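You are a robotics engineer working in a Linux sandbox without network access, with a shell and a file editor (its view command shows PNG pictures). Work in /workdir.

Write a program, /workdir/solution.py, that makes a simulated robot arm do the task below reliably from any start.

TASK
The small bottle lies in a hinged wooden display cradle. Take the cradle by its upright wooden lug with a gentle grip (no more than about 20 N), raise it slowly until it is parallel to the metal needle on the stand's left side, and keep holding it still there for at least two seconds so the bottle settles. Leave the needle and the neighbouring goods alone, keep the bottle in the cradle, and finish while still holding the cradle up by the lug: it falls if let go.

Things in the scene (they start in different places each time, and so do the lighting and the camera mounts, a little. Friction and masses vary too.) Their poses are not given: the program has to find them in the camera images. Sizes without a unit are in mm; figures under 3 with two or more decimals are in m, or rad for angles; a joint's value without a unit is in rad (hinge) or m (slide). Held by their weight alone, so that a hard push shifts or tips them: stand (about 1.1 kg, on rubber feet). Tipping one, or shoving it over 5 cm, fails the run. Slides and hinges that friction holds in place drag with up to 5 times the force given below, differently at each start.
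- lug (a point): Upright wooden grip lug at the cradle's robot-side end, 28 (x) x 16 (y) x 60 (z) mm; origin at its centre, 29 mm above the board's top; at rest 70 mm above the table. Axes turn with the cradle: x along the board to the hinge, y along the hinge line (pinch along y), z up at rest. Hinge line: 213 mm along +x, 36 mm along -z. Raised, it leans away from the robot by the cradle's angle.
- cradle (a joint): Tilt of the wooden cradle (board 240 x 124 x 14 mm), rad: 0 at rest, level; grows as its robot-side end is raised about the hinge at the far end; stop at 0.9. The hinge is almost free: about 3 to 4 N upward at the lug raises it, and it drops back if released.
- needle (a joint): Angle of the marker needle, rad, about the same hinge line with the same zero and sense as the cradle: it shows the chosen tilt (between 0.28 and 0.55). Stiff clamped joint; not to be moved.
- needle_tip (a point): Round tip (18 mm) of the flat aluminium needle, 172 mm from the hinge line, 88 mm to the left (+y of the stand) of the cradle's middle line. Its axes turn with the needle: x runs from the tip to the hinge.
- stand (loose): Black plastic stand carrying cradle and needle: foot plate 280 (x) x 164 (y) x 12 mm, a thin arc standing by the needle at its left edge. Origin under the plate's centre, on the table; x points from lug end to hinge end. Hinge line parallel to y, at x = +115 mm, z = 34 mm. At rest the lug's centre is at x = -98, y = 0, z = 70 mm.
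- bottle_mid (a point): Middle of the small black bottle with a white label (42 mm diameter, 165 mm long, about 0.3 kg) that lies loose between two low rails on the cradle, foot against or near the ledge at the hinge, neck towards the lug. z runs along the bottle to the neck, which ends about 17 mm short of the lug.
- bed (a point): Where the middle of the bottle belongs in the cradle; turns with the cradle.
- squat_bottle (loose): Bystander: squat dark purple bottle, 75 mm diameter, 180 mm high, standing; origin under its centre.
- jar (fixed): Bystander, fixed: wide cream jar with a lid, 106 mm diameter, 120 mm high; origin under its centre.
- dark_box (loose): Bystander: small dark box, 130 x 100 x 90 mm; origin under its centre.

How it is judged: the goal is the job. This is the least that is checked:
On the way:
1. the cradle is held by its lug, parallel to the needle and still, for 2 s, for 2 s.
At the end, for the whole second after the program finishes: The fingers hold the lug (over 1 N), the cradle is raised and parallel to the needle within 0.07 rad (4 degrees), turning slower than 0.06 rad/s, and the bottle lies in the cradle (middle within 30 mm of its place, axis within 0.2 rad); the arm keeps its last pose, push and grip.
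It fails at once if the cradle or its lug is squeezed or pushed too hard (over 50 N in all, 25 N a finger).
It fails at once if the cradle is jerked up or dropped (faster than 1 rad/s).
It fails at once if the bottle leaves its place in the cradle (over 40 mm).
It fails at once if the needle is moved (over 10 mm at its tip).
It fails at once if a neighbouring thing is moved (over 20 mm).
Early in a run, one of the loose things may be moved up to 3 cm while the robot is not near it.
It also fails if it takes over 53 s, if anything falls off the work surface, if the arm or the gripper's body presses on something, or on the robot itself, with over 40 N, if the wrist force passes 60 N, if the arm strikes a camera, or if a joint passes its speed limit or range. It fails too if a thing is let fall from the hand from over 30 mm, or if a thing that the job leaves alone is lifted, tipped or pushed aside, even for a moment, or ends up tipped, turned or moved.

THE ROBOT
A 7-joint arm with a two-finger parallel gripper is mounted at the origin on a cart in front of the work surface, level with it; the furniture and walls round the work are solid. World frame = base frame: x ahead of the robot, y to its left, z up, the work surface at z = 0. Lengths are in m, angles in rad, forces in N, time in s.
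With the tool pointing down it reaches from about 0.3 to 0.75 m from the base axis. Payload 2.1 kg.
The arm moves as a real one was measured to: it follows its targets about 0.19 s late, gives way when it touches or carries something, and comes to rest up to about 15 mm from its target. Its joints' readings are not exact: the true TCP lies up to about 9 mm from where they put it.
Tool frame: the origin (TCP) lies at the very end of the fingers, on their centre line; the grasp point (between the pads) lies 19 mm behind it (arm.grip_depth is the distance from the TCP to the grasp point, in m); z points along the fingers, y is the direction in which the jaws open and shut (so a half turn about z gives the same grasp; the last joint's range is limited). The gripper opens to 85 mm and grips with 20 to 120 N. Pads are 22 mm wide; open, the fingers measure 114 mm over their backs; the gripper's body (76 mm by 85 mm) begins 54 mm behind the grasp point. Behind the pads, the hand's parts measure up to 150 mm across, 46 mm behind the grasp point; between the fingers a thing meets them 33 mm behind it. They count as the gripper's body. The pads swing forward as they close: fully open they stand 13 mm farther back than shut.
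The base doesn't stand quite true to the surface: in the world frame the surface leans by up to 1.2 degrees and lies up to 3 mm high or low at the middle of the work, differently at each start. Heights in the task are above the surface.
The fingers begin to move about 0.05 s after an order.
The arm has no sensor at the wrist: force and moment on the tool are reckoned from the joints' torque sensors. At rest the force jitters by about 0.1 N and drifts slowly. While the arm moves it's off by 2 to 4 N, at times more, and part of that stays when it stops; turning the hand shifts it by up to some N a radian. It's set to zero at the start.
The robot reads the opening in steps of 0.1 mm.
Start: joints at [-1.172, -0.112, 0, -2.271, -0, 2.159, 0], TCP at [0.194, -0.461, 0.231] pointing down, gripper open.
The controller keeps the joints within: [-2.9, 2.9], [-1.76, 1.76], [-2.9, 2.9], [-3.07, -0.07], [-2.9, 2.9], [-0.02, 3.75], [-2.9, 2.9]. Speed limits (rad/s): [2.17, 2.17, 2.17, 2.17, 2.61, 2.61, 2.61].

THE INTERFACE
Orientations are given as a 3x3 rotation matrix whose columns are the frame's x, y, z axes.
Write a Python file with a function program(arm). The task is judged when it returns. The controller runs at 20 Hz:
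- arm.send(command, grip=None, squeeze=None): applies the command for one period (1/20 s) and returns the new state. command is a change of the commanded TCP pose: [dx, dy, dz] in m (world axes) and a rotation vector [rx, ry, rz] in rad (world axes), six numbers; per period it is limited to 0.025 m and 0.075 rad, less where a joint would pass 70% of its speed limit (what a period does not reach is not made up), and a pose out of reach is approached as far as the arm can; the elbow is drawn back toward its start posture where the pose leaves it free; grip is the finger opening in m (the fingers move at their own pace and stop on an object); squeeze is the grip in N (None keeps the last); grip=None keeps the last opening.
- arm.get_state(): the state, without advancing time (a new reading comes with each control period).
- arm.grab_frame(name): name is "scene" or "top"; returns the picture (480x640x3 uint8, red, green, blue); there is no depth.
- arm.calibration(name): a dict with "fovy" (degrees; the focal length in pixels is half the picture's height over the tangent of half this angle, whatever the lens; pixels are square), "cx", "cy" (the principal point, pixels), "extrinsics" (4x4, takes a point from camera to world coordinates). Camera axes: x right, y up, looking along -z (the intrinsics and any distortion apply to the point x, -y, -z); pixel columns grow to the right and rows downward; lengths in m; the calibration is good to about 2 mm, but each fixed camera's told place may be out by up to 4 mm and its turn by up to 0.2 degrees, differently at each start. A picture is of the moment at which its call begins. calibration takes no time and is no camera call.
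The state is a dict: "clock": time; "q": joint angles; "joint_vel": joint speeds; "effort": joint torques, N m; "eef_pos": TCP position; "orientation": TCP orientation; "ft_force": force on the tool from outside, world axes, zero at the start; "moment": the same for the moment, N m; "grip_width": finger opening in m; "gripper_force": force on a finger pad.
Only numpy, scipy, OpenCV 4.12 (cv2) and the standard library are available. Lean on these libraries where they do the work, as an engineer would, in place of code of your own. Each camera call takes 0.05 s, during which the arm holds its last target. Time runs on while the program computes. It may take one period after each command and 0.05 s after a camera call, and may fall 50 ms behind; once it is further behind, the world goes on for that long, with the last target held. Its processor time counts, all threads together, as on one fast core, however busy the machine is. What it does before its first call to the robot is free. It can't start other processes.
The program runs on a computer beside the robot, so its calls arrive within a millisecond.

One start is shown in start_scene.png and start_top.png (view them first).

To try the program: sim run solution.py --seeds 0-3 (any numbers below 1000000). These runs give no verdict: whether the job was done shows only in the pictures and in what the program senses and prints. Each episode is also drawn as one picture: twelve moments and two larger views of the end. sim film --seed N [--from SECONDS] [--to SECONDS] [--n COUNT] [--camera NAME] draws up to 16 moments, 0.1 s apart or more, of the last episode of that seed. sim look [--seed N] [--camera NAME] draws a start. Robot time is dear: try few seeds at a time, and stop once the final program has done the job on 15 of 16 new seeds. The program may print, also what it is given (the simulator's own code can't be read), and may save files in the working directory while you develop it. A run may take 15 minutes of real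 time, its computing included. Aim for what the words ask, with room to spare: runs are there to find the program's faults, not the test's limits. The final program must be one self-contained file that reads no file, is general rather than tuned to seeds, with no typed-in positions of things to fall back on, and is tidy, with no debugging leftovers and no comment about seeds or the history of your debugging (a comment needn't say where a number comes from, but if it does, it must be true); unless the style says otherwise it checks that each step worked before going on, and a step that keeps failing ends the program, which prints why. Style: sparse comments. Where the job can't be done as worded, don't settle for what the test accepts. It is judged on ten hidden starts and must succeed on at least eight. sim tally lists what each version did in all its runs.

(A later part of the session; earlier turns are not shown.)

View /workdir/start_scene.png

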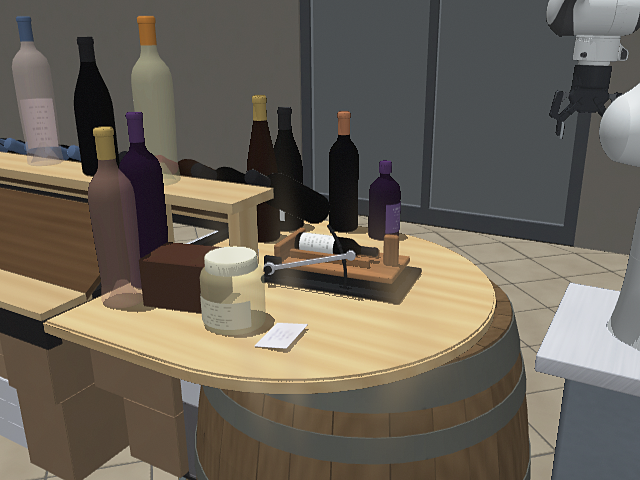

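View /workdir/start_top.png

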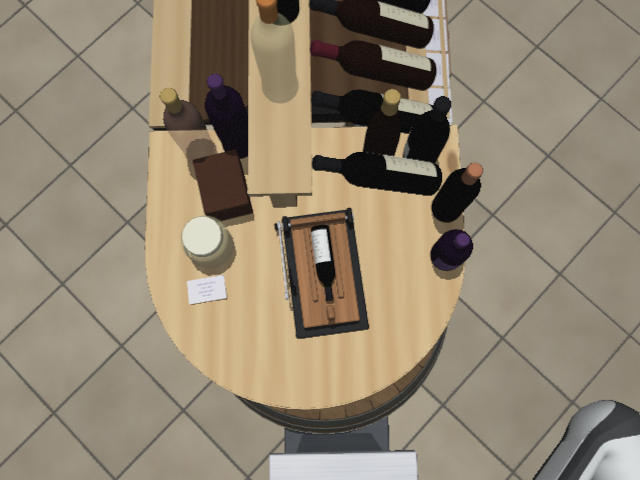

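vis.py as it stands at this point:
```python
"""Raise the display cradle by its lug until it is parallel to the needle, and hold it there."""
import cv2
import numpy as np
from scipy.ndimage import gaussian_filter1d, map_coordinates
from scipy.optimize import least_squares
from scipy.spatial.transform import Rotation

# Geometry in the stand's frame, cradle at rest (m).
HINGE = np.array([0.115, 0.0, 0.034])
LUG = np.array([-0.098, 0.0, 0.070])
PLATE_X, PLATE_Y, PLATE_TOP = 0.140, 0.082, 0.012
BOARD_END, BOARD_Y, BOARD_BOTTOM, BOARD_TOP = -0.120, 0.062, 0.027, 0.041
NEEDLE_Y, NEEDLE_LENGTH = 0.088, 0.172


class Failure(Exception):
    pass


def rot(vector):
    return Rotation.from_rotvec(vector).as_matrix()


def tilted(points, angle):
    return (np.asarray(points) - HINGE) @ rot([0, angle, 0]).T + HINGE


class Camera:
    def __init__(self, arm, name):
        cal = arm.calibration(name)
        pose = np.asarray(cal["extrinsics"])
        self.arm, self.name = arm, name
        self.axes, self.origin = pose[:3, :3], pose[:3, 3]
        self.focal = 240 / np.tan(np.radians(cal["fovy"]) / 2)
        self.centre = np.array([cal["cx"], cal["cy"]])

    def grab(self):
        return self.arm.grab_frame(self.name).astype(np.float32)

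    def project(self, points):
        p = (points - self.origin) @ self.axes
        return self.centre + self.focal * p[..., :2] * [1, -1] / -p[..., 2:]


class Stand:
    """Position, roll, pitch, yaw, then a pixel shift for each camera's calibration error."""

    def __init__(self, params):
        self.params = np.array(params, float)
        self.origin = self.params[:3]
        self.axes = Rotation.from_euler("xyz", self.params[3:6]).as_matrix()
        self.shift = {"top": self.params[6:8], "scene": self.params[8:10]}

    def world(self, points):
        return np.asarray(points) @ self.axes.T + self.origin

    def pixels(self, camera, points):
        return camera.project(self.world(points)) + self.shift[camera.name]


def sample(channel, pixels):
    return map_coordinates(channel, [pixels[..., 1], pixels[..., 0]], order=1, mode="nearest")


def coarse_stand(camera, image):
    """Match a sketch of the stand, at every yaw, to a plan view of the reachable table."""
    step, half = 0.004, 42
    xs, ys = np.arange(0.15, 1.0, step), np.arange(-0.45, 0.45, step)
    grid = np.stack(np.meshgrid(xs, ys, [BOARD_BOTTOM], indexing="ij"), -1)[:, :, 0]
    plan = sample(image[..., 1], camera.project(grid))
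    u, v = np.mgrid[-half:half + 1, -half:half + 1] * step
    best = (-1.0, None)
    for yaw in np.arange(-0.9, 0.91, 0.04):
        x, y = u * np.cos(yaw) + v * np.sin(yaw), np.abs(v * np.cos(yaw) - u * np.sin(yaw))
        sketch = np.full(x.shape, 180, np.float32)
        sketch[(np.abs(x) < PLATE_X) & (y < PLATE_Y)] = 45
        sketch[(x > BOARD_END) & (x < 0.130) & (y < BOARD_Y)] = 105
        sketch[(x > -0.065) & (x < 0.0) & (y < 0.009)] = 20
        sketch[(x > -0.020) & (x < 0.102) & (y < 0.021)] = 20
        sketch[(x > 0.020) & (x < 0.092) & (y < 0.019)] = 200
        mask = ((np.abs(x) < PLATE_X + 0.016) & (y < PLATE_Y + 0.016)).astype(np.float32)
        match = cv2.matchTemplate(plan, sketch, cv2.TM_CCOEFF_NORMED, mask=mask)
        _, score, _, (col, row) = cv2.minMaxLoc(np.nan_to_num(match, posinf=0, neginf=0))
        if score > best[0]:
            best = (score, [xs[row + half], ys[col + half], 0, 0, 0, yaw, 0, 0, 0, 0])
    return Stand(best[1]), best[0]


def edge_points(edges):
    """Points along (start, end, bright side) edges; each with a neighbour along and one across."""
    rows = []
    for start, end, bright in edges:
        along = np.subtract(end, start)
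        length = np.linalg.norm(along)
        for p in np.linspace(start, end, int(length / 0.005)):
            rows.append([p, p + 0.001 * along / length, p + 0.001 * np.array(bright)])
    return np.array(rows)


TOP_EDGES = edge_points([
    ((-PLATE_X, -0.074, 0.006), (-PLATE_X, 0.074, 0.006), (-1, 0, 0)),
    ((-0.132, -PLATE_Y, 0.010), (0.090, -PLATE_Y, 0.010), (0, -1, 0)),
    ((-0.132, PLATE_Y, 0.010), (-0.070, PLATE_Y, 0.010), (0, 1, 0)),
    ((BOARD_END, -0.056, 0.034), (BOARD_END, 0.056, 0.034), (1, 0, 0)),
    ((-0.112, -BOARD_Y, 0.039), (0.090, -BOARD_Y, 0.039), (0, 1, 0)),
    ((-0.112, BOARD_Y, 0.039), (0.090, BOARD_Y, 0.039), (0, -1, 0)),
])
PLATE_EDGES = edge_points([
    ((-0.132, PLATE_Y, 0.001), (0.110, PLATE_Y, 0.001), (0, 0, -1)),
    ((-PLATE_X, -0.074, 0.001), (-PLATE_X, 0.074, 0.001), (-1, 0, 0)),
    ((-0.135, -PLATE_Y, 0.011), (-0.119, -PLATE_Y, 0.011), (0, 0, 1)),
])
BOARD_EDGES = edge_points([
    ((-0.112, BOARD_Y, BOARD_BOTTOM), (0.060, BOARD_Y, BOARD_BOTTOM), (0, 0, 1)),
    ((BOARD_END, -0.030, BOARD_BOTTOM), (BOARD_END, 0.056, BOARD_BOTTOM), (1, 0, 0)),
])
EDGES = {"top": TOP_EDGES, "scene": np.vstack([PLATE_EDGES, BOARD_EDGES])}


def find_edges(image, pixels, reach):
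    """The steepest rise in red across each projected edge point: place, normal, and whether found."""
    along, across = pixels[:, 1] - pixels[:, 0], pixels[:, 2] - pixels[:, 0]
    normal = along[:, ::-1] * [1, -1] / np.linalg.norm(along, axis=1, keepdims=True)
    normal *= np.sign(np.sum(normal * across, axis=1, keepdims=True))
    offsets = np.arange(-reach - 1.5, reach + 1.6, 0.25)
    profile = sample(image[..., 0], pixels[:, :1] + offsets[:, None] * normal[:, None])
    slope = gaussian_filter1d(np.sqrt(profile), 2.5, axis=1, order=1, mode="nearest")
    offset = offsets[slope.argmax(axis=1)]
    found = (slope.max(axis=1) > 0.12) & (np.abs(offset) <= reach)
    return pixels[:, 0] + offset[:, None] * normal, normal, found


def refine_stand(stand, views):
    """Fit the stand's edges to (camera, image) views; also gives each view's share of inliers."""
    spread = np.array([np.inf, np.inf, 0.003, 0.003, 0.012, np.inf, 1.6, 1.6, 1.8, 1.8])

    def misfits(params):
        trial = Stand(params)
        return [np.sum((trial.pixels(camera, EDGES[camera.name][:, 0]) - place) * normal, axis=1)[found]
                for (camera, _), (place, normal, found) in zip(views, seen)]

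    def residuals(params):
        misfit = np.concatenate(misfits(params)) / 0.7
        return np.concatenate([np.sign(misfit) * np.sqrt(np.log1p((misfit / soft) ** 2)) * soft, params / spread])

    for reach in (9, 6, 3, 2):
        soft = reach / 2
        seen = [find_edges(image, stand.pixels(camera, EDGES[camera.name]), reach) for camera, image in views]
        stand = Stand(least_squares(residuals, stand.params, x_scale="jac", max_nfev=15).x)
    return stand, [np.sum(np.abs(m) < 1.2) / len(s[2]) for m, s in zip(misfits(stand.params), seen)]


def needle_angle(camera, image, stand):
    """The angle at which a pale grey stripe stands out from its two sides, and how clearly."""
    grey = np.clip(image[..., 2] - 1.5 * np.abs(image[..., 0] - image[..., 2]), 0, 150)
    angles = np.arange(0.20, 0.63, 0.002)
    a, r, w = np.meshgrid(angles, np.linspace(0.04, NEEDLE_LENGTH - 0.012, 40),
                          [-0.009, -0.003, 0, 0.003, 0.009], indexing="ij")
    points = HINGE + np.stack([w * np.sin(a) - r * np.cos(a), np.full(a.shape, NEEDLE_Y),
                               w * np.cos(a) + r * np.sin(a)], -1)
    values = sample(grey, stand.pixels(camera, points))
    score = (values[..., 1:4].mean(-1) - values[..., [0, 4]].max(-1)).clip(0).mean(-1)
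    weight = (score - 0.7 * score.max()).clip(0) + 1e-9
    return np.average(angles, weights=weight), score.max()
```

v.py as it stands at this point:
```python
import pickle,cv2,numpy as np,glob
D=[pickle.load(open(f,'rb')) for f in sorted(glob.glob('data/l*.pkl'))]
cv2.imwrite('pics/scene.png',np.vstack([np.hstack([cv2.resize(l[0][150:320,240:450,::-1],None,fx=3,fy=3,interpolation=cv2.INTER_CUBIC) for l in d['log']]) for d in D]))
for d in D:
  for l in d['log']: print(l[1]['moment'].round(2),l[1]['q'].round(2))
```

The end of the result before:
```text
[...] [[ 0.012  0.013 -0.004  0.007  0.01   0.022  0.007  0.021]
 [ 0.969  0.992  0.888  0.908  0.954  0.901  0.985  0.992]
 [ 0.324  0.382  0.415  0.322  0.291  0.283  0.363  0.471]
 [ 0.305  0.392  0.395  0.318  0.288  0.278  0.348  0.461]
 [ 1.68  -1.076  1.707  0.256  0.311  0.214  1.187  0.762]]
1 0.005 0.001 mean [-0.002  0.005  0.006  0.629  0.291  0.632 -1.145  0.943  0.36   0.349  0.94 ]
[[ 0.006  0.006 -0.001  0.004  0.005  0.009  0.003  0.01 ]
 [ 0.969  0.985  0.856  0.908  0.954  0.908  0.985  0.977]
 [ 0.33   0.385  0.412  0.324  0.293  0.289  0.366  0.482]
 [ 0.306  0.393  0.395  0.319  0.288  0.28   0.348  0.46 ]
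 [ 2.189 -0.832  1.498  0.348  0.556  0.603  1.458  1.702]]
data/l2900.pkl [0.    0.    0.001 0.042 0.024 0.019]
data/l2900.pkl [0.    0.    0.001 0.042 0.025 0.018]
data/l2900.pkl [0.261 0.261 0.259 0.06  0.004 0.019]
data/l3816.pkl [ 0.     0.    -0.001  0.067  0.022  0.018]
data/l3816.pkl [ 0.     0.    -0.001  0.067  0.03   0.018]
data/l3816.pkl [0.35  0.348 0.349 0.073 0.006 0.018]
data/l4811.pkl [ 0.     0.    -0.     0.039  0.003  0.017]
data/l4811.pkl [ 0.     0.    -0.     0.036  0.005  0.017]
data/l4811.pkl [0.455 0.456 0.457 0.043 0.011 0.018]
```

```bash
cd /workdir; cat > solution.py <<'E'
"""Raise the display cradle by its lug until it is parallel to the needle, and hold it there."""
import cv2
import numpy as np
from scipy.ndimage import gaussian_filter1d, map_coordinates
from scipy.optimize import least_squares
from scipy.spatial.transform import Rotation

# Geometry in the stand's frame, with the cradle at rest (m).
HINGE = np.array([0.115, 0.0, 0.034])
GRASP_POINT = np.array([-0.098, 0.0, 0.082])
LUG_WIDTH = 0.016
PLATE_X, PLATE_Y = 0.140, 0.082
BOARD_END, BOARD_Y, BOARD_LOW, BOARD_HIGH = -0.120, 0.062, 0.028, 0.040
NEEDLE_Y, NEEDLE_LENGTH = 0.088, 0.172

PERIOD = 0.05
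HOVER_HEIGHT = 0.14
OPEN_WIDTH = 0.060
SQUEEZE = 20.0
PAD_FORCE = 14.0
MAX_LOAD = 25.0
LIFT_RATE = 0.06
ANGLE_TOLERANCE = 0.015
HOLD_TIME = 3.5


class Failure(Exception):
    pass


def rot(vector):
    return Rotation.from_rotvec(vector).as_matrix()


def turn_between(start, end):
    return Rotation.from_matrix(end @ start.T).as_rotvec()


def ease(duration):
    u = np.linspace(0, 1, round(duration / PERIOD) + 1)[1:]
    return u * u * (3 - 2 * u)


def sample(channel, pixels):
    return map_coordinates(channel, [pixels[..., 1], pixels[..., 0]], order=1, mode="nearest")


def peak(angles, score):
    weight = (score - 0.7 * score.max()).clip(0) + 1e-12
    return np.average(angles, weights=weight)


class Camera:
    def __init__(self, arm, name):
        calibration = arm.calibration(name)
        pose = np.asarray(calibration["extrinsics"])
        self.arm, self.name = arm, name
        self.axes, self.origin = pose[:3, :3], pose[:3, 3]
        self.focal = 240 / np.tan(np.radians(calibration["fovy"]) / 2)
        self.centre = np.array([calibration["cx"], calibration["cy"]])

    def grab(self):
        return self.arm.grab_frame(self.name).astype(np.float32)

    def project(self, points):
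        p = (points - self.origin) @ self.axes
        return self.centre + self.focal * p[..., :2] * [1, -1] / -p[..., 2:]


class Stand:
    """Position, roll, pitch, yaw, then a pixel shift for each camera's calibration error."""

    SPREAD = np.array([np.inf, np.inf, 0.003, 0.008, 0.012, np.inf, 1.6, 1.6, 1.8, 1.8])

    def __init__(self, params):
        self.params = np.array(params, float)
        self.origin = self.params[:3]
        self.axes = Rotation.from_euler("xyz", self.params[3:6]).as_matrix()
        self.shift = {"top": self.params[6:8], "scene": self.params[8:10]}

    def world(self, points):
        return points @ self.axes.T + self.origin

    def pixels(self, camera, points):
        return camera.project(self.world(points)) + self.shift[camera.name]


def edge_points(edges):
    """Points on (start, end, bright side) edges, each with a neighbour along and one across."""
    rows = []
    for start, end, bright in edges:
        along = np.subtract(end, start)
        length = np.linalg.norm(along)
        for p in np.linspace(start, end, int(length / 0.005)):
            rows.append([p, p + 0.001 * along / length, p + 0.001 * np.array(bright)])
    return np.array(rows)


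EDGES = {
    "top": edge_points([
        ((-PLATE_X, -0.074, 0.006), (-PLATE_X, 0.074, 0.006), (-1, 0, 0)),
        ((-0.132, -PLATE_Y, 0.010), (0.090, -PLATE_Y, 0.010), (0, -1, 0)),
        ((-0.132, PLATE_Y, 0.010), (-0.070, PLATE_Y, 0.010), (0, 1, 0)),
        ((BOARD_END, -0.056, 0.034), (BOARD_END, 0.056, 0.034), (1, 0, 0)),
        ((-0.112, -BOARD_Y, BOARD_HIGH), (0.090, -BOARD_Y, BOARD_HIGH), (0, 1, 0)),
        ((-0.112, BOARD_Y, BOARD_HIGH), (0.090, BOARD_Y, BOARD_HIGH), (0, -1, 0)),
    ]),
    "scene": edge_points([
        ((-0.132, PLATE_Y, 0.001), (0.110, PLATE_Y, 0.001), (0, 0, -1)),
        ((-PLATE_X, -0.074, 0.001), (-PLATE_X, 0.074, 0.001), (-1, 0, 0)),
        ((-0.112, BOARD_Y, BOARD_LOW), (0.060, BOARD_Y, BOARD_LOW), (0, 0, 1)),
        ((BOARD_END, -0.030, BOARD_LOW), (BOARD_END, 0.056, BOARD_LOW), (1, 0, 0)),
    ]),
}


def coarse_stand(camera, image):
    """Match a sketch of the stand, over a range of yaws, to a plan view of the table."""
    step, half = 0.004, 42
    xs, ys = np.arange(0.15, 1.0, step), np.arange(-0.45, 0.45, step)
    grid = np.stack(np.meshgrid(xs, ys, [BOARD_LOW], indexing="ij"), -1)[:, :, 0]
    plan = sample(image[..., 1], camera.project(grid))
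    u, v = np.mgrid[-half:half + 1, -half:half + 1] * step
    matches = []
    for yaw in np.arange(-0.9, 0.91, 0.04):
        x, y = u * np.cos(yaw) + v * np.sin(yaw), np.abs(v * np.cos(yaw) - u * np.sin(yaw))
        sketch = np.full(x.shape, 180, np.float32)
        sketch[(np.abs(x) < PLATE_X) & (y < PLATE_Y)] = 45
        sketch[(x > BOARD_END) & (x < 0.130) & (y < BOARD_Y)] = 105
        sketch[(x > -0.065) & (x < 0.000) & (y < 0.009)] = 20  # neck
        sketch[(x > -0.020) & (x < 0.102) & (y < 0.021)] = 20  # bottle
        sketch[(x > 0.020) & (x < 0.092) & (y < 0.019)] = 200  # label
        mask = ((np.abs(x) < PLATE_X + 0.016) & (y < PLATE_Y + 0.016)).astype(np.float32)
        match = cv2.matchTemplate(plan, sketch, cv2.TM_CCOEFF_NORMED, mask=mask)
        _, score, _, (col, row) = cv2.minMaxLoc(np.nan_to_num(match, posinf=0, neginf=0))
        matches.append((score, [xs[row + half], ys[col + half], 0, 0, 0, yaw, 0, 0, 0, 0]))
    return Stand(max(matches)[1])


def find_edges(camera, image, stand, reach):
    """The steepest rise in red across each of the model's edge points: place, normal, whether found."""
    pixels = stand.pixels(camera, EDGES[camera.name])
    along, across = pixels[:, 1] - pixels[:, 0], pixels[:, 2] - pixels[:, 0]
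    normal = along[:, ::-1] * [1, -1] / np.linalg.norm(along, axis=1, keepdims=True)
    normal *= np.sign(np.sum(normal * across, axis=1, keepdims=True))
    offsets = np.arange(-reach - 1.5, reach + 1.6, 0.25)
    profile = sample(image[..., 0], pixels[:, :1] + offsets[:, None] * normal[:, None])
    slope = gaussian_filter1d(np.sqrt(profile), 2.5, axis=1, order=1, mode="nearest")
    offset = offsets[slope.argmax(axis=1)]
    found = (slope.max(axis=1) > 0.12) & (np.abs(offset) <= reach)
    return pixels[:, 0] + offset[:, None] * normal, normal, found


def edge_agreement(camera, image, stand):
    return find_edges(camera, image, stand, 1.25)[2].mean()


def refine_stand(stand, views):
    def residuals(params, seen, soft):
        trial = Stand(params)
        misfit = np.concatenate([
            np.sum((trial.pixels(camera, EDGES[camera.name][:, 0]) - place) * normal, axis=1)[found]
            for (camera, _), (place, normal, found) in zip(views, seen)]) / 0.7
        robust = soft * np.sign(misfit) * np.sqrt(np.log1p((misfit / soft) ** 2))
        return np.concatenate([robust, params / Stand.SPREAD])

    for reach in (9, 6, 3, 2):
        seen = [find_edges(camera, image, stand, reach) for camera, image in views]
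        fit = least_squares(residuals, stand.params, x_scale="jac", max_nfev=15, args=(seen, reach / 2))
        stand = Stand(fit.x)
    return stand


def needle_angle(camera, image, stand):
    """The angle at which a pale grey stripe stands out from both its sides, or None."""
    grey = np.clip(image[..., 2] - 1.5 * np.abs(image[..., 0] - image[..., 2]), 0, 150)
    angles = np.arange(0.20, 0.63, 0.002)
    a, r, w = np.meshgrid(angles, np.linspace(0.04, NEEDLE_LENGTH - 0.012, 40),
                          [-0.009, -0.003, 0, 0.003, 0.009], indexing="ij")
    points = HINGE + np.stack([w * np.sin(a) - r * np.cos(a), np.full(a.shape, NEEDLE_Y),
                               w * np.cos(a) + r * np.sin(a)], -1)
    values = sample(grey, stand.pixels(camera, points))
    score = (values[..., 1:4].mean(-1) - values[..., [0, 4]].max(-1)).clip(0).mean(-1)
    return peak(angles, score) if score.max() > 20 else None


def cradle_angle(camera, image, stand):
    """The angle at which the outline of the board's free end encloses wood colour, or None."""
    red, green, blue = np.moveaxis(image, -1, 0)
    wood = (np.minimum(red - green, 1.5 * (green - blue)) / (red + green + 40)).clip(0.05, 0.17)
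    corners = np.array([(x, y, z) for x in (BOARD_END, -0.068) for y in (-BOARD_Y, BOARD_Y)
                        for z in (BOARD_LOW, BOARD_HIGH)]) - HINGE

    def contrast(angle):
        pixels = stand.pixels(camera, HINGE + corners @ rot([0, angle, 0]).T)
        hull = cv2.convexHull(pixels.astype(np.float32))[:, 0]
        sides = np.roll(hull, -1, axis=0) - hull
        lengths = np.linalg.norm(sides, axis=1)
        outward = 1.2 * sides[:, ::-1] * [1, -1] / lengths[:, None]
        outline = hull + np.linspace(0.05, 0.95, 16)[:, None, None] * sides
        step = sample(wood, outline - outward) - sample(wood, outline + outward)
        return np.average(step.mean(0), weights=lengths)

    angles = np.arange(-0.06, 0.70, 0.003)
    score = np.array([contrast(angle) for angle in angles])
    near = np.abs(angles - angles[score.argmax()]) < 0.03
    return peak(angles[near], score[near]) if score.max() > 0.012 else None


def survey(top, scene):
    for _ in range(3):
        views = [(top, top.grab()), (scene, scene.grab())]
        stand = refine_stand(coarse_stand(*views[0]), views)
        if min(edge_agreement(*view, stand) for view in views) < 0.6:
            missing = "stand"
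            continue
        needle = needle_angle(*views[1], stand)
        if needle is not None:
            return stand, needle
        missing = "needle"
    raise Failure(f"cannot make out the {missing}")


def stand_in_place(scene, stand):
    place, _, found = find_edges(scene, scene.grab(), stand, 6)
    offset = np.linalg.norm(place - stand.pixels(scene, EDGES["scene"][:, 0]), axis=1)
    return np.mean(found & (offset < 1.6)) > 0.75


class Hand:
    """Keeps the commanded pose and opening, and the latest state."""

    def __init__(self, arm):
        self.arm, self.state = arm, arm.get_state()
        self.position, self.axes = self.state["eef_pos"], self.state["orientation"]
        self.width = OPEN_WIDTH

    def step(self, position, axes):
        command = np.concatenate([position - self.position, turn_between(self.axes, axes)])
        self.state = self.arm.send(command, grip=self.width, squeeze=SQUEEZE)
        self.position, self.axes = position, axes
        if np.linalg.norm(self.state["ft_force"]) > MAX_LOAD:
            raise Failure("the hand met too much resistance")

    def move(self, position, axes, speed):
        start, start_axes = self.position, self.axes
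        turn = turn_between(start_axes, axes)
        for u in ease(max(np.linalg.norm(position - start) / speed, np.linalg.norm(turn) / 0.5, 0.5)):
            self.step(start + u * (position - start), rot(u * turn) @ start_axes)
        for _ in ease(0.4):
            self.step(position, axes)

    def settle(self, position, axes):
        """Trim the command until the arm really rests at the pose."""
        for _ in ease(2.0):
            self.step(self.position + 0.1 * (position - self.state["eef_pos"]),
                      rot(0.06 * turn_between(self.state["orientation"], axes)) @ self.axes)
        if np.linalg.norm(position - self.state["eef_pos"]) > 0.004:
            raise Failure("the hand cannot reach the lug")

    def trim_grip(self):
        """The opening sets the pad force, which stays below the gripper's lowest squeeze setting."""
        excess = self.state["gripper_force"] - PAD_FORCE
        self.width += np.clip(1e-5 * excess, -6e-5, 6e-5)

    def holds_lug(self):
        return self.state["gripper_force"] > 4 and abs(self.state["grip_width"] - LUG_WIDTH) < 0.003


def reach_lug(hand, top, scene):
    """Put the open fingers round the lug, starting afresh if the stand is moved meanwhile."""
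    lookout = hand.position, hand.axes
    for _ in range(3):
        stand, needle = survey(top, scene)
        axes = stand.axes @ np.diag([1, -1, -1])
        grasp = stand.world(GRASP_POINT) + hand.arm.grip_depth * axes[:, 2]
        hover = grasp + [0, 0, HOVER_HEIGHT]
        hand.move(hover, axes, 0.17)
        if stand_in_place(scene, stand):
            hand.move(grasp, axes, 0.06)
            if stand_in_place(scene, stand):
                hand.settle(grasp, axes)
                return stand, needle
            hand.move(hover, axes, 0.1)
        hand.move(*lookout, 0.2)
    raise Failure("the stand is not where it was seen")


def grip_lug(hand, stand):
    """Close slowly, letting the first finger to touch centre the hand on the lug."""
    across = stand.axes[:, 1]
    commanded, measured = hand.position, hand.state["eef_pos"]
    for _ in ease(8.0):
        if hand.width > LUG_WIDTH + 0.0015 and hand.state["gripper_force"] < 2:
            hand.width -= 0.0006
        else:
            hand.trim_grip()
        give = across @ (hand.state["eef_pos"] - measured)
        hand.step(commanded + 0.7 * give * across, hand.axes)
        if hand.holds_lug() and hand.state["gripper_force"] > PAD_FORCE - 1:
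            return
    raise Failure("the fingers did not close on the lug")


class Cradle:
    """Swings the gripping hand about the hinge, yielding in the directions that the hinge fixes."""

    def __init__(self, hand, stand):
        self.hand, self.stand = hand, stand
        self.hinge = stand.world(HINGE)
        self.rest = self.from_hinge(hand.state["eef_pos"])
        self.lever = self.from_hinge(hand.position)
        self.rest_axes = hand.axes
        self.commanded = 0.0

    def from_hinge(self, point):
        return (point - self.hinge) @ self.stand.axes

    def felt_angle(self):
        now = self.from_hinge(self.hand.state["eef_pos"])
        return np.arctan2(now[2], -now[0]) - np.arctan2(self.rest[2], -self.rest[0])

    def step(self, angle):
        self.commanded = angle
        self.hand.trim_grip()
        swing = rot(angle * self.stand.axes[:, 1])
        self.hand.step(self.hinge + swing @ self.stand.axes @ self.lever, swing @ self.rest_axes)
        if self.hand.state["grip_width"] < LUG_WIDTH - 0.003:
            raise Failure("the lug slipped out of the fingers")

    def turn_by(self, change):
        start = self.commanded
        for u in ease(max(abs(change) / LIFT_RATE, 1.0)):
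            lever = rot([0, -self.felt_angle(), 0]) @ self.from_hinge(self.hand.state["eef_pos"])
            self.lever += 0.04 * (lever - self.lever)
            self.step(start + u * change)

    def hold(self, duration):
        """Returns how far the cradle crept."""
        angles = []
        for _ in ease(duration):
            self.step(self.commanded)
            angles.append(self.felt_angle())
        return np.ptp(angles)


def raise_and_hold(hand, scene, stand, needle):
    def shortfall():
        for _ in range(3):
            seen = cradle_angle(scene, scene.grab(), stand)
            if seen is not None and abs(seen - cradle.felt_angle()) < 0.1:
                return needle - seen
        raise Failure("the camera does not show the cradle following the hand")

    cradle = Cradle(hand, stand)
    for _ in range(2):  # the second turn takes up the arm's sag
        cradle.turn_by(needle - cradle.felt_angle())
        cradle.hold(0.6)
    for _ in range(5):
        error = shortfall()
        if abs(error) > ANGLE_TOLERANCE / 2:
            cradle.turn_by(error)
            cradle.hold(0.6)
        creep = cradle.hold(HOLD_TIME)
        error = shortfall()
        if creep < 0.01 and abs(error) < ANGLE_TOLERANCE and hand.holds_lug():
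            return needle - error
    raise Failure("the cradle does not stay parallel to the needle")


def program(arm):
    hand, top, scene = Hand(arm), Camera(arm, "top"), Camera(arm, "scene")
    try:
        stand, needle = reach_lug(hand, top, scene)
        grip_lug(hand, stand)
        angle = raise_and_hold(hand, scene, stand, needle)
    except Failure as reason:
        print(f"Stopped: {reason}.")
    else:
        print(f"Holding the cradle at {angle:.3f} rad; the needle is at {needle:.3f} rad.")
E
cat > tail.py <<'E'


_program=program
def program(arm):
    import pickle
    class W:
        grip_depth=arm.grip_depth; S=[]; F=[]
        def get_state(s): return arm.get_state()
        def calibration(s,n): return arm.calibration(n)
        def grab_frame(s,n): f=arm.grab_frame(n); s.F.append((n,len(s.S),f)); return f
        def send(s,c,**k): st=arm.send(c,**k); s.S.append(dict(st,cmd=c,w=k['grip'])); return st
    w=W(); _program(w)
    for _ in range(20): w.S.append(dict(arm.send(np.zeros(6)),cmd=np.zeros(6),w=w.S[-1]['w']))
    w.grab_frame('scene')
    cal={n:arm.calibration(n) for n in('top','scene')}; name='r%d'%(cal['top']['extrinsics'][0,3]*1e7)
    pickle.dump(dict(S=w.S,F=w.F,cal=cal),open(f'data/{name}.pkl','wb')); print('log',name)
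E
cat > an.py <<'E'
import pickle,re,sys
from solution import *
np.set_printoptions(precision=3,suppress=True,linewidth=200)
txt=open(sys.argv[1]).read(); T=[]
for seed,name in re.findall(r'seed (\d+): .*?log (r\d+)',txt,re.S):
    d=pickle.load(open(f'data/{name}.pkl','rb')); S,F=d['S'],d['F']
    class A: calibration=lambda s,n:d['cal'][n]
    top,sc=Camera(A(),'top'),Camera(A(),'scene'); ti=[i for i,f in enumerate(F) if f[0]=='top']; i=ti[-1]; im=lambda j:F[j][2].astype(np.float32)
    for i in ti:
        V=[(top,im(i)),(sc,im(i+1))]; s=refine_stand(coarse_stand(*V[0]),V)
        if len(ti)>1: print('   survey',s.params[:6])
    def sh(j):
        place,_,found=find_edges(sc,im(j),s,6); return np.mean(found&(np.linalg.norm(place-s.pixels(sc,EDGES['scene'][:,0]),axis=1)<1.6))
    g=np.array([x['gripper_force'] for x in S]); k=np.argmax(g>13); f=np.array([x['ft_force'] for x in S])@s.axes; p=(np.array([x['eef_pos'] for x in S])-s.world(HINGE))@s.axes
    a=np.arctan2(p[:,2],-p[:,0]); a-=a[k]; e0,e1=find_edges(sc,im(i+1),s,3),find_edges(sc,im(-1),s,3); m=((e1[0]-e0[0])*e0[1]).sum(1)
    print(seed,'t %.1f'%S[-1]['clock'],'surveys',len(ti),'yaw %.2f'%s.params[5],'agree',np.array([edge_agreement(*v,s) for v in V]+[sh(i+2),sh(i+3)]).round(2),'needle %.3f/%.3f seen %.3f felt %.3f'%(needle_angle(*V[1],s),needle_angle(sc,im(-1),s) or -1,cradle_angle(sc,im(-1),s) or -1,a[-1]),
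      'pad %.1f..%.1f end %.1f'%(g[k:].min(),g.max(),g[-1]),'rate %.3f hold %.4f'%(abs(np.diff(a[k:])).max()*20,abs(np.diff(a[-85:])).max()*20),'dF',abs(f[k:]-f[k-40]).max(0).round(1),'plate px %.2f %.2f'%(np.median(m[:48]),np.median(m[48:77])))
    if len(sys.argv)>2:
        for j in range(k-10,len(S),10): print('  %.1f %.3f'%(S[j]['clock'],a[j]),'y %.1f r %.1f'%(p[j,1]*1e3,np.hypot(p[j,0],p[j,2])*1e3),(f[j]-f[k-40]).round(1),'%.1f %.2f %.1f'%(g[j],S[j]['w']*1e3,S[j]['grip_width']*1e3))
    c=s.pixels(sc,np.array([0,0,.09])).astype(int); t=cv2.resize(F[-1][2][c[1]-80:c[1]+70,c[0]-100:c[0]+100,::-1],None,fx=2.3,fy=2.3,interpolation=cv2.INTER_CUBIC); cv2.putText(t,seed,(5,20),0,.7,(0,255,0),2); T.append(t)
while len(T)%4: T.append(T[0]*0)
cv2.imwrite('pics/ends.png',np.vstack([np.hstack(T[i:i+4]) for i in range(0,len(T),4)]))
E
cat solution.py tail.py > logged.py; sim run logged.py --seeds 7,0,2,5 > o1.txt; cat o1.txt; python3 an.py o1.txt; python3 an.py o1.txt v | head -36
```

View /workdir/pics/ends.png

```text
seed 7: ran (29.88 s, 0.28 s of it while the program computed)
  peaks (forces smoothed over 0.04 s; joint_speed as a share of its limit): {'wrist_N': 3.65, 'joint_speed': 0.19}
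  printed:
    Holding the cradle at 0.475 rad; the needle is at 0.475 rad.
    log r3558781
seed 0: ran (27.58 s, 0.28 s of it while the program computed)
  peaks (forces smoothed over 0.04 s; joint_speed as a share of its limit): {'wrist_N': 3.89, 'joint_speed': 0.18}
  printed:
    Holding the cradle at 0.317 rad; the needle is at 0.325 rad.
    log r3649613
seed 2: ran (28.97 s, 0.28 s of it while the program computed)
  peaks (forces smoothed over 0.04 s; joint_speed as a share of its limit): {'wrist_N': 4.4, 'joint_speed': 0.19}
  printed:
    Holding the cradle at 0.404 rad; the needle is at 0.409 rad.
    log r3463895
seed 5: ran (26.57 s, 0.28 s of it while the program computed)
  peaks (forces smoothed over 0.04 s; joint_speed as a share of its limit): {'wrist_N': 4.09, 'joint_speed': 0.18}
  printed:
    Holding the cradle at 0.290 rad; the needle is at 0.284 rad.
    log r3428272
seed 0 drawn, picture: /workdir/pics/film_17_0.png
seed 2 drawn, picture: /workdir/pics/film_17_2.png
seed 5 drawn, picture: /workdir/pics/film_17_5.png
seed 7 drawn, picture: /workdir/pics/film_17_7.png
4 run
7 t 28.5 surveys 1 yaw -0.20 agree [1.   0.98 0.82 0.79] needle 0.475/0.469 seen 0.475 felt 0.475 pad 12.3..17.0 end 14.0 rate 0.090 hold 0.0016 dF [3.  1.8 6. ] plate px 0.00 0.00
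0 t 26.2 surveys 1 yaw -0.30 agree [0.99 0.98 0.94 0.95] needle 0.325/0.325 seen 0.318 felt 0.325 pad 12.8..17.8 end 14.0 rate 0.090 hold 0.0017 dF [2.2 2.5 5.1] plate px 0.00 0.00
2 t 27.6 surveys 1 yaw -0.20 agree [0.99 0.99 0.99 0.98] needle 0.409/0.408 seen 0.405 felt 0.409 pad 12.5..19.4 end 13.9 rate 0.090 hold 0.0019 dF [2.1 2.2 5.8] plate px 0.00 0.00
5 t 25.2 surveys 1 yaw 0.26 agree [1.   0.96 0.96 0.97] needle 0.284/0.281 seen 0.290 felt 0.284 pad 12.7..15.6 end 13.9 rate 0.087 hold 0.0018 dF [2.4 3.5 5.2] plate px 0.00 0.00
7 t 28.5 surveys 1 yaw -0.20 agree [1.   0.98 0.82 0.79] needle 0.475/0.469 seen 0.475 felt 0.475 pad 12.3..17.0 end 14.0 rate 0.090 hold 0.0016 dF [3.  1.8 6. ] plate px 0.00 0.00
  13.3 0.000 y -5.1 r 214.2 [ 0.1 -0.7  0.7] 1.4 16.14 16.3
  13.8 0.000 y -5.1 r 214.2 [-0.5 -1.1  2.4] 13.4 15.68 16.0
  14.3 0.000 y -5.1 r 214.2 [-0.6 -1.   2.5] 14.0 15.66 16.0
  14.8 0.000 y -5.1 r 214.2 [-0.7 -0.9  2.2] 14.0 15.66 16.0
  15.3 0.007 y -5.2 r 214.3 [ 0.9 -1.1 -3.3] 14.3 15.66 16.0
  15.8 0.033 y -5.7 r 214.6 [-2.  -0.5 -3.2] 16.0 15.76 16.0
  16.3 0.069 y -6.2 r 214.9 [-0.4 -0.3 -4.3] 14.0 15.98 16.0
  16.8 0.110 y -6.7 r 215.2 [ 0.6 -0.5 -5.5] 14.3 15.99 16.0
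  17.3 0.153 y -7.2 r 215.6 [-0.6 -1.2 -4.6] 14.1 16.00 16.0
  17.8 0.196 y -7.7 r 216.0 [-0.6 -0.1 -5.3] 13.9 16.01 16.1
  18.3 0.241 y -8.2 r 216.5 [-1.2 -0.9 -3.8] 13.4 15.98 16.0
  18.8 0.284 y -8.6 r 216.9 [-0.8 -0.5 -3.6] 12.8 15.89 16.0
  19.3 0.326 y -9.0 r 217.3 [-0.5  0.  -4.2] 13.1 15.75 16.0
  19.8 0.363 y -9.3 r 217.7 [-1.7  0.4 -4.5] 13.8 15.70 16.0
  20.3 0.396 y -9.5 r 218.0 [-1.2  0.5 -3.8] 13.9 15.69 16.0
  20.8 0.421 y -9.7 r 218.3 [-2.1  0.4 -2.3] 13.9 15.67 16.0
  21.3 0.439 y -9.9 r 218.5 [-2.8 -0.2 -1.9] 13.9 15.66 16.0
  21.8 0.447 y -9.9 r 218.6 [-2.3  0.6 -2.3] 14.0 15.66 16.0
  22.3 0.447 y -9.9 r 218.6 [-2.2  0.7 -2.4] 14.0 15.66 16.0
  22.8 0.453 y -10.0 r 218.6 [-1.3  1.1 -3. ] 14.0 15.66 16.0
  23.3 0.471 y -10.1 r 218.8 [-1.6  0.5 -3.2] 14.0 15.65 16.0
  23.8 0.475 y -10.1 r 218.9 [-2.6  0.7 -3.8] 14.0 15.65 16.0
  24.4 0.475 y -10.1 r 218.9 [-2.6  0.7 -4. ] 14.0 15.64 15.9
  24.9 0.475 y -10.1 r 218.9 [-2.5  0.6 -3.9] 14.0 15.64 15.9
  25.4 0.475 y -10.1 r 218.9 [-2.5  0.6 -3.8] 14.0 15.64 15.9
  25.9 0.475 y -10.1 r 218.9 [-2.5  0.6 -3.7] 14.0 15.63 15.9
  26.4 0.475 y -10.1 r 218.9 [-2.6  0.6 -3.7] 14.0 15.63 15.9
  26.9 0.475 y -10.1 r 218.9 [-2.5  0.6 -3.8] 14.0 15.63 15.9
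  27.4 0.475 y -10.1 r 218.9 [-2.4  0.6 -3.7] 14.0 15.63 15.9
  27.9 0.475 y -10.1 r 218.9 [-2.4  0.5 -3.7] 14.0 15.63 15.9
  28.4 0.475 y -10.1 r 218.9 [-2.5  0.5 -3.7] 14.0 15.63 15.9
0 t 26.2 surveys 1 yaw -0.30 agree [0.99 0.98 0.94 0.95] needle 0.325/0.325 seen 0.318 felt 0.325 pad 12.8..17.8 end 14.0 rate 0.090 hold 0.0017 dF [2.2 2.5 5.1] plate px 0.00 0.00
  13.5 0.000 y -3.0 r 214.0 [-0.4  0.3  0.3] 0.9 16.08 16.1
  14.0 0.000 y -3.0 r 214.1 [-1.  -0.2  1.9] 13.5 15.61 15.9
  14.5 -0.000 y -3.0 r 214.0 [-1.1 -0.1  2. ] 14.0 15.60 15.9
```

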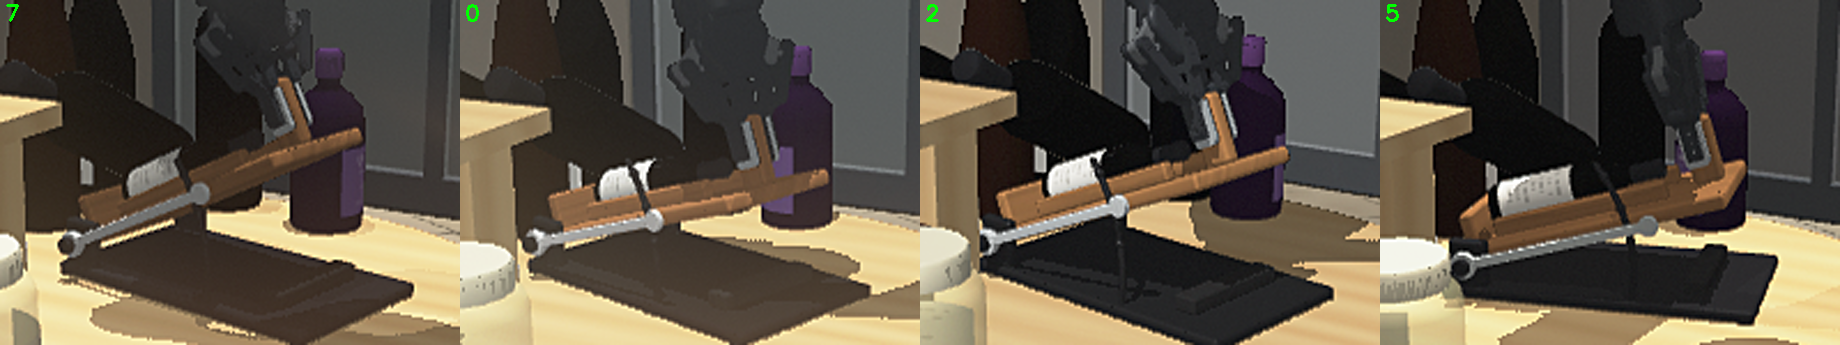

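```bash
cd /workdir; cat > t3.py <<'E'
import pickle,re,sys
from solution import *
np.set_printoptions(precision=1,suppress=True,linewidth=200)
T=[]
for seed,name in re.findall(r'seed (\d+): .*?log (r\d+)',open('o1.txt').read(),re.S):
    d=pickle.load(open(f'data/{name}.pkl','rb')); S,F=d['S'],d['F']
    class A: calibration=lambda s,n:d['cal'][n]
    top,sc=Camera(A(),'top'),Camera(A(),'scene'); im=lambda j:F[j][2].astype(np.float32)
    V=[(top,im(0)),(sc,im(1))]; s=refine_stand(coarse_stand(*V[0]),V)
    g=np.array([x['gripper_force'] for x in S]); k=g.argmax(); print(seed,S[k]['clock'],g[k-8:k+10], s.params[6:])
    row=[]
    for j in(2,3,-1):
        st=S[F[j][1]-1]; c=s.pixels(sc,np.array([-.07,0,.07 if j==3 else .15])).astype(int); K=4
        t=cv2.resize(F[j][2][c[1]-55:c[1]+55,c[0]-70:c[0]+70,::-1],None,fx=K,fy=K,interpolation=cv2.INTER_CUBIC)
        w=st['grip_width']/2
        for y in(-w-.007,):
            P=np.array([[-.011,y,0],[.011,y,0],[.011,y,-.037],[-.011,y,-.037]])@st['orientation'].T+st['eef_pos']
            cv2.polylines(t,[np.round((sc.project(P)+s.shift['scene']-c+[70,55]+.5)*K-.5).astype(np.int32)],True,(0,255,0))
        row.append(t)
    T.append(np.hstack(row))
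cv2.imwrite('pics/scene.png',np.vstack(T))
E
python3 t3.py
```

View /workdir/pics/scene.png

```text
7 16.1333 [15.7 15.9 16.  16.3 16.5 16.7 16.9 17.  17.  16.1 15.  14.3 14.  14.  14.  14.  14.  14. ] [ 0.6 -1.1  1.7 -1.2]
0 15.7333 [14.5 14.9 15.3 15.8 16.5 17.2 17.6 17.8 17.8 17.8 17.7 16.7 15.2 14.3 14.  14.1 14.2 14.3] [-0.1 -2.2  2.5 -0.1]
2 15.825 [15.2 15.8 16.4 17.  17.6 18.2 18.7 19.2 19.4 18.  16.3 15.  14.4 14.2 14.  14.  13.9 13.8] [ 0.3 -1.   1.3  2.3]
5 17.375 [15.1 15.2 15.2 15.3 15.3 15.4 15.4 15.5 15.6 15.5 14.8 14.3 14.1 14.1 14.1 14.2 14.2 14.2] [-0.7  2.4 -1.1 -1.6]
```

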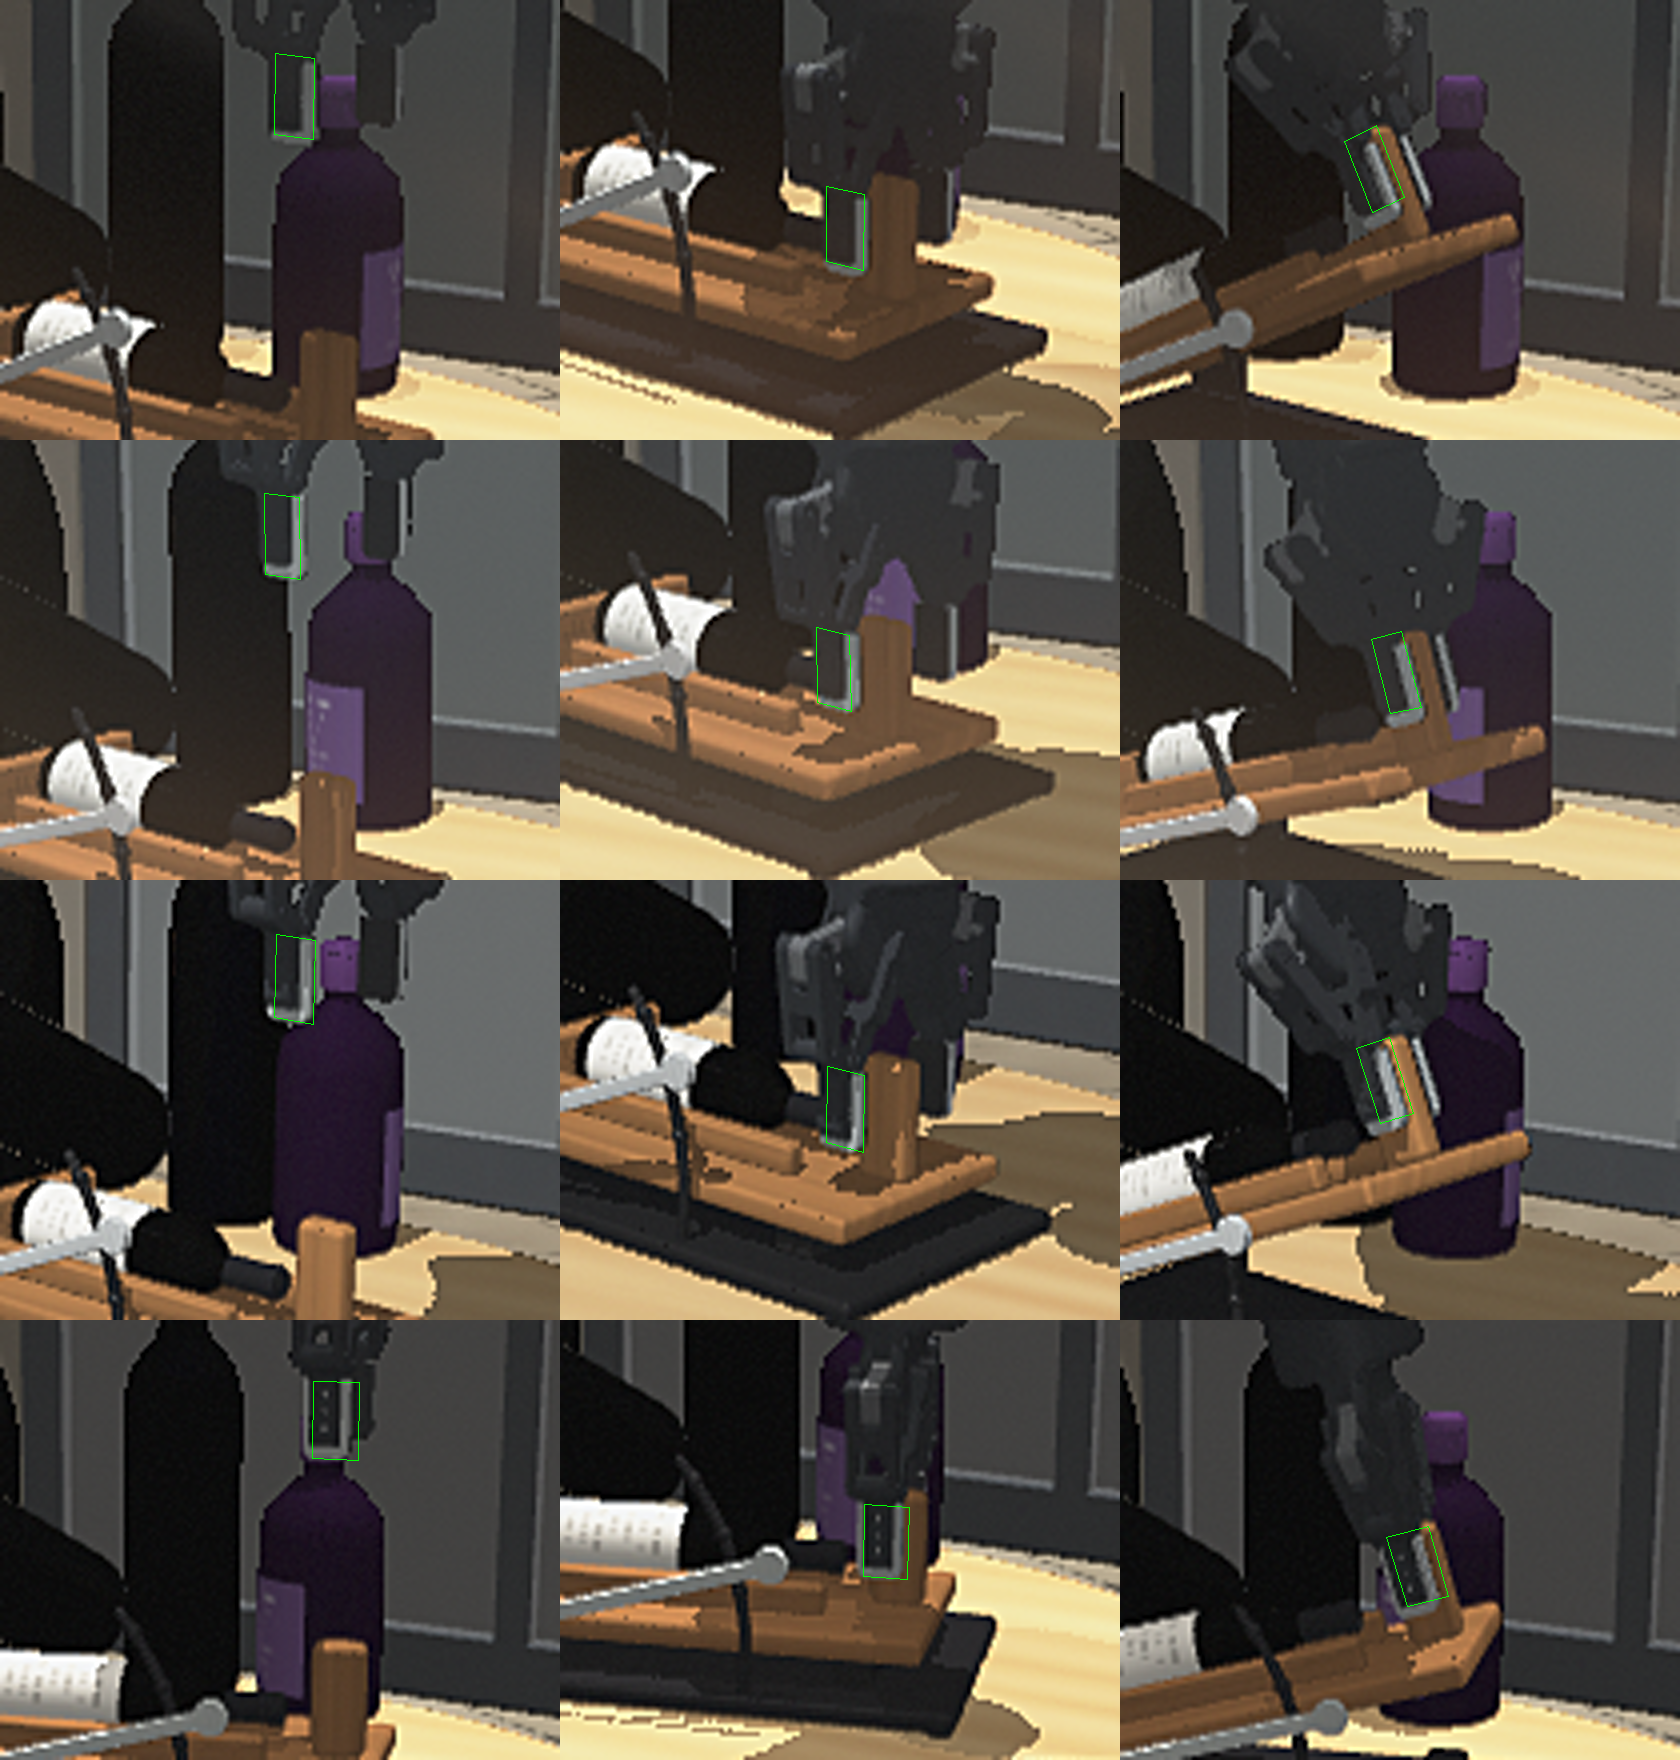

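```bash
cd /workdir; python3 - <<'E'
s=open('solution.py').read()
a=s.index("def stand_in_place"); b=s.index("class Hand")
s=s[:a]+'''def stand_in_place(scene, stand):
    return edge_agreement(scene, scene.grab(), stand) > 0.45


'''+s[b:]
s=s.replace('''def edge_agreement(camera, image, stand):
    return find_edges(camera, image, stand, 1.25)[2].mean()
''','''def edge_agreement(camera, image, stand):
    """The share of edge points seen where expected, on the sides or on the ends, whichever is less."""
    points = EDGES[camera.name]
    on_side = points[:, 1, 0] != points[:, 0, 0]
    found = find_edges(camera, image, stand, 1.0)[2]
    return min(found[on_side].mean(), found[~on_side].mean())
''')
s=s.replace("for view in views) < 0.6","for view in views) < 0.55")
s=s.replace('''PAD_FORCE
        self.width +=''','''PAD_FORCE
        if excess > 1:  # skip the dead travel before the fingers start to open
            self.width = max(self.width, self.state["grip_width"] - 0.00013)
        self.width +=''')
s=s.replace("PAD_FORCE = 14.0","PAD_FORCE = 13.0").replace("OPEN_WIDTH = 0.060","OPEN_WIDTH = 0.068").replace("ease(8.0)","ease(10.0)")
open('solution.py','w').write(s)
E
cat > t4.py <<'E'
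import pickle,re,sys
from solution import *
np.set_printoptions(precision=2,suppress=True,linewidth=200)
for seed,name in re.findall(r'seed (\d+): .*?log (r\d+)',open('o1.txt').read(),re.S):
    d=pickle.load(open(f'data/{name}.pkl','rb')); S,F=d['S'],d['F']
    class A: calibration=lambda s,n:d['cal'][n]
    top,sc=Camera(A(),'top'),Camera(A(),'scene'); im=lambda j:F[j][2].astype(np.float32)
    V=[(top,im(0)),(sc,im(1))]; s=refine_stand(coarse_stand(*V[0]),V)
    print(seed,np.array([edge_agreement(*V[0],s)]+[edge_agreement(sc,im(j),s) for j in(1,2,3)]),'shifted',np.array([max(edge_agreement(sc,im(2),Stand(s.params+np.r_[r*np.cos(a),r*np.sin(a),[0]*8])) for a in np.arange(0,6.28,.1)) for r in(.004,.006,.008,.012,.02,.03)]))
E
python3 t4.py
sed -i 's/place,_,found=find_edges(sc,im(j),s,6); return .*/return edge_agreement(sc,im(j),s)/; s/g>13/g>12/' an.py
cat solution.py tail.py > logged.py; sim run logged.py --seeds 2,20-22 > o2.txt; grep -v -e drawn -e log -e printed o2.txt; python3 an.py o2.txt
```

View /workdir/pics/ends.png

```text
7 [1.   0.96 0.98 0.96] shifted [0.87 0.6  0.22 0.2  0.37 0.15]
0 [0.99 0.96 0.96 0.96] shifted [0.96 0.61 0.11 0.05 0.35 0.35]
2 [0.96 0.98 0.98 0.98] shifted [0.96 0.41 0.07 0.3  0.34 0.21]
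5 [1.   0.87 0.93 0.98] shifted [0.98 0.82 0.13 0.11 0.22 0.39]
seed 2: ran (29.26 s, 0.26 s of it while the program computed)
  peaks (forces smoothed over 0.04 s; joint_speed as a share of its limit): {'wrist_N': 4.02, 'joint_speed': 0.19}
    Holding the cradle at 0.405 rad; the needle is at 0.409 rad.
seed 20: ran (31.19 s, 0.29 s of it while the program computed)
  peaks (forces smoothed over 0.04 s; joint_speed as a share of its limit): {'wrist_N': 3.85, 'joint_speed': 0.21}
    Holding the cradle at 0.539 rad; the needle is at 0.540 rad.
seed 21: ran (27.37 s, 0.28 s of it while the program computed)
  peaks (forces smoothed over 0.04 s; joint_speed as a share of its limit): {'wrist_N': 4.23, 'joint_speed': 0.19}
    Holding the cradle at 0.326 rad; the needle is at 0.324 rad.
seed 22: ran (31.19 s, 0.29 s of it while the program computed)
  peaks (forces smoothed over 0.04 s; joint_speed as a share of its limit): {'wrist_N': 4.26, 'joint_speed': 0.21}
    Holding the cradle at 0.427 rad; the needle is at 0.427 rad.
4 run
2 t 27.9 surveys 1 yaw -0.20 agree [0.96 0.98 0.98 0.98] needle 0.409/0.408 seen 0.405 felt 0.409 pad 11.6..15.5 end 12.9 rate 0.090 hold 0.0023 dF [2.3 2.5 5.6] plate px 0.00 0.00
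20 t 29.8 surveys 1 yaw 0.02 agree [1.   0.98 0.98 0.98] needle 0.540/0.544 seen 0.539 felt 0.540 pad 12.0..13.1 end 13.1 rate 0.089 hold 0.0017 dF [2.7 1.9 5. ] plate px 0.00 0.00
21 t 26.0 surveys 1 yaw -0.02 agree [1.   0.99 0.99 0.99] needle 0.324/0.324 seen 0.326 felt 0.324 pad 12.1..15.0 end 12.9 rate 0.088 hold 0.0016 dF [2.7 2.5 5.5] plate px -0.25 0.00
22 t 29.8 surveys 1 yaw -0.06 agree [1.   0.94 0.94 0.94] needle 0.427/0.430 seen 0.428 felt 0.441 pad 12.0..13.2 end 13.0 rate 0.092 hold 0.0017 dF [3.3 1.8 5. ] plate px 0.00 0.00
```

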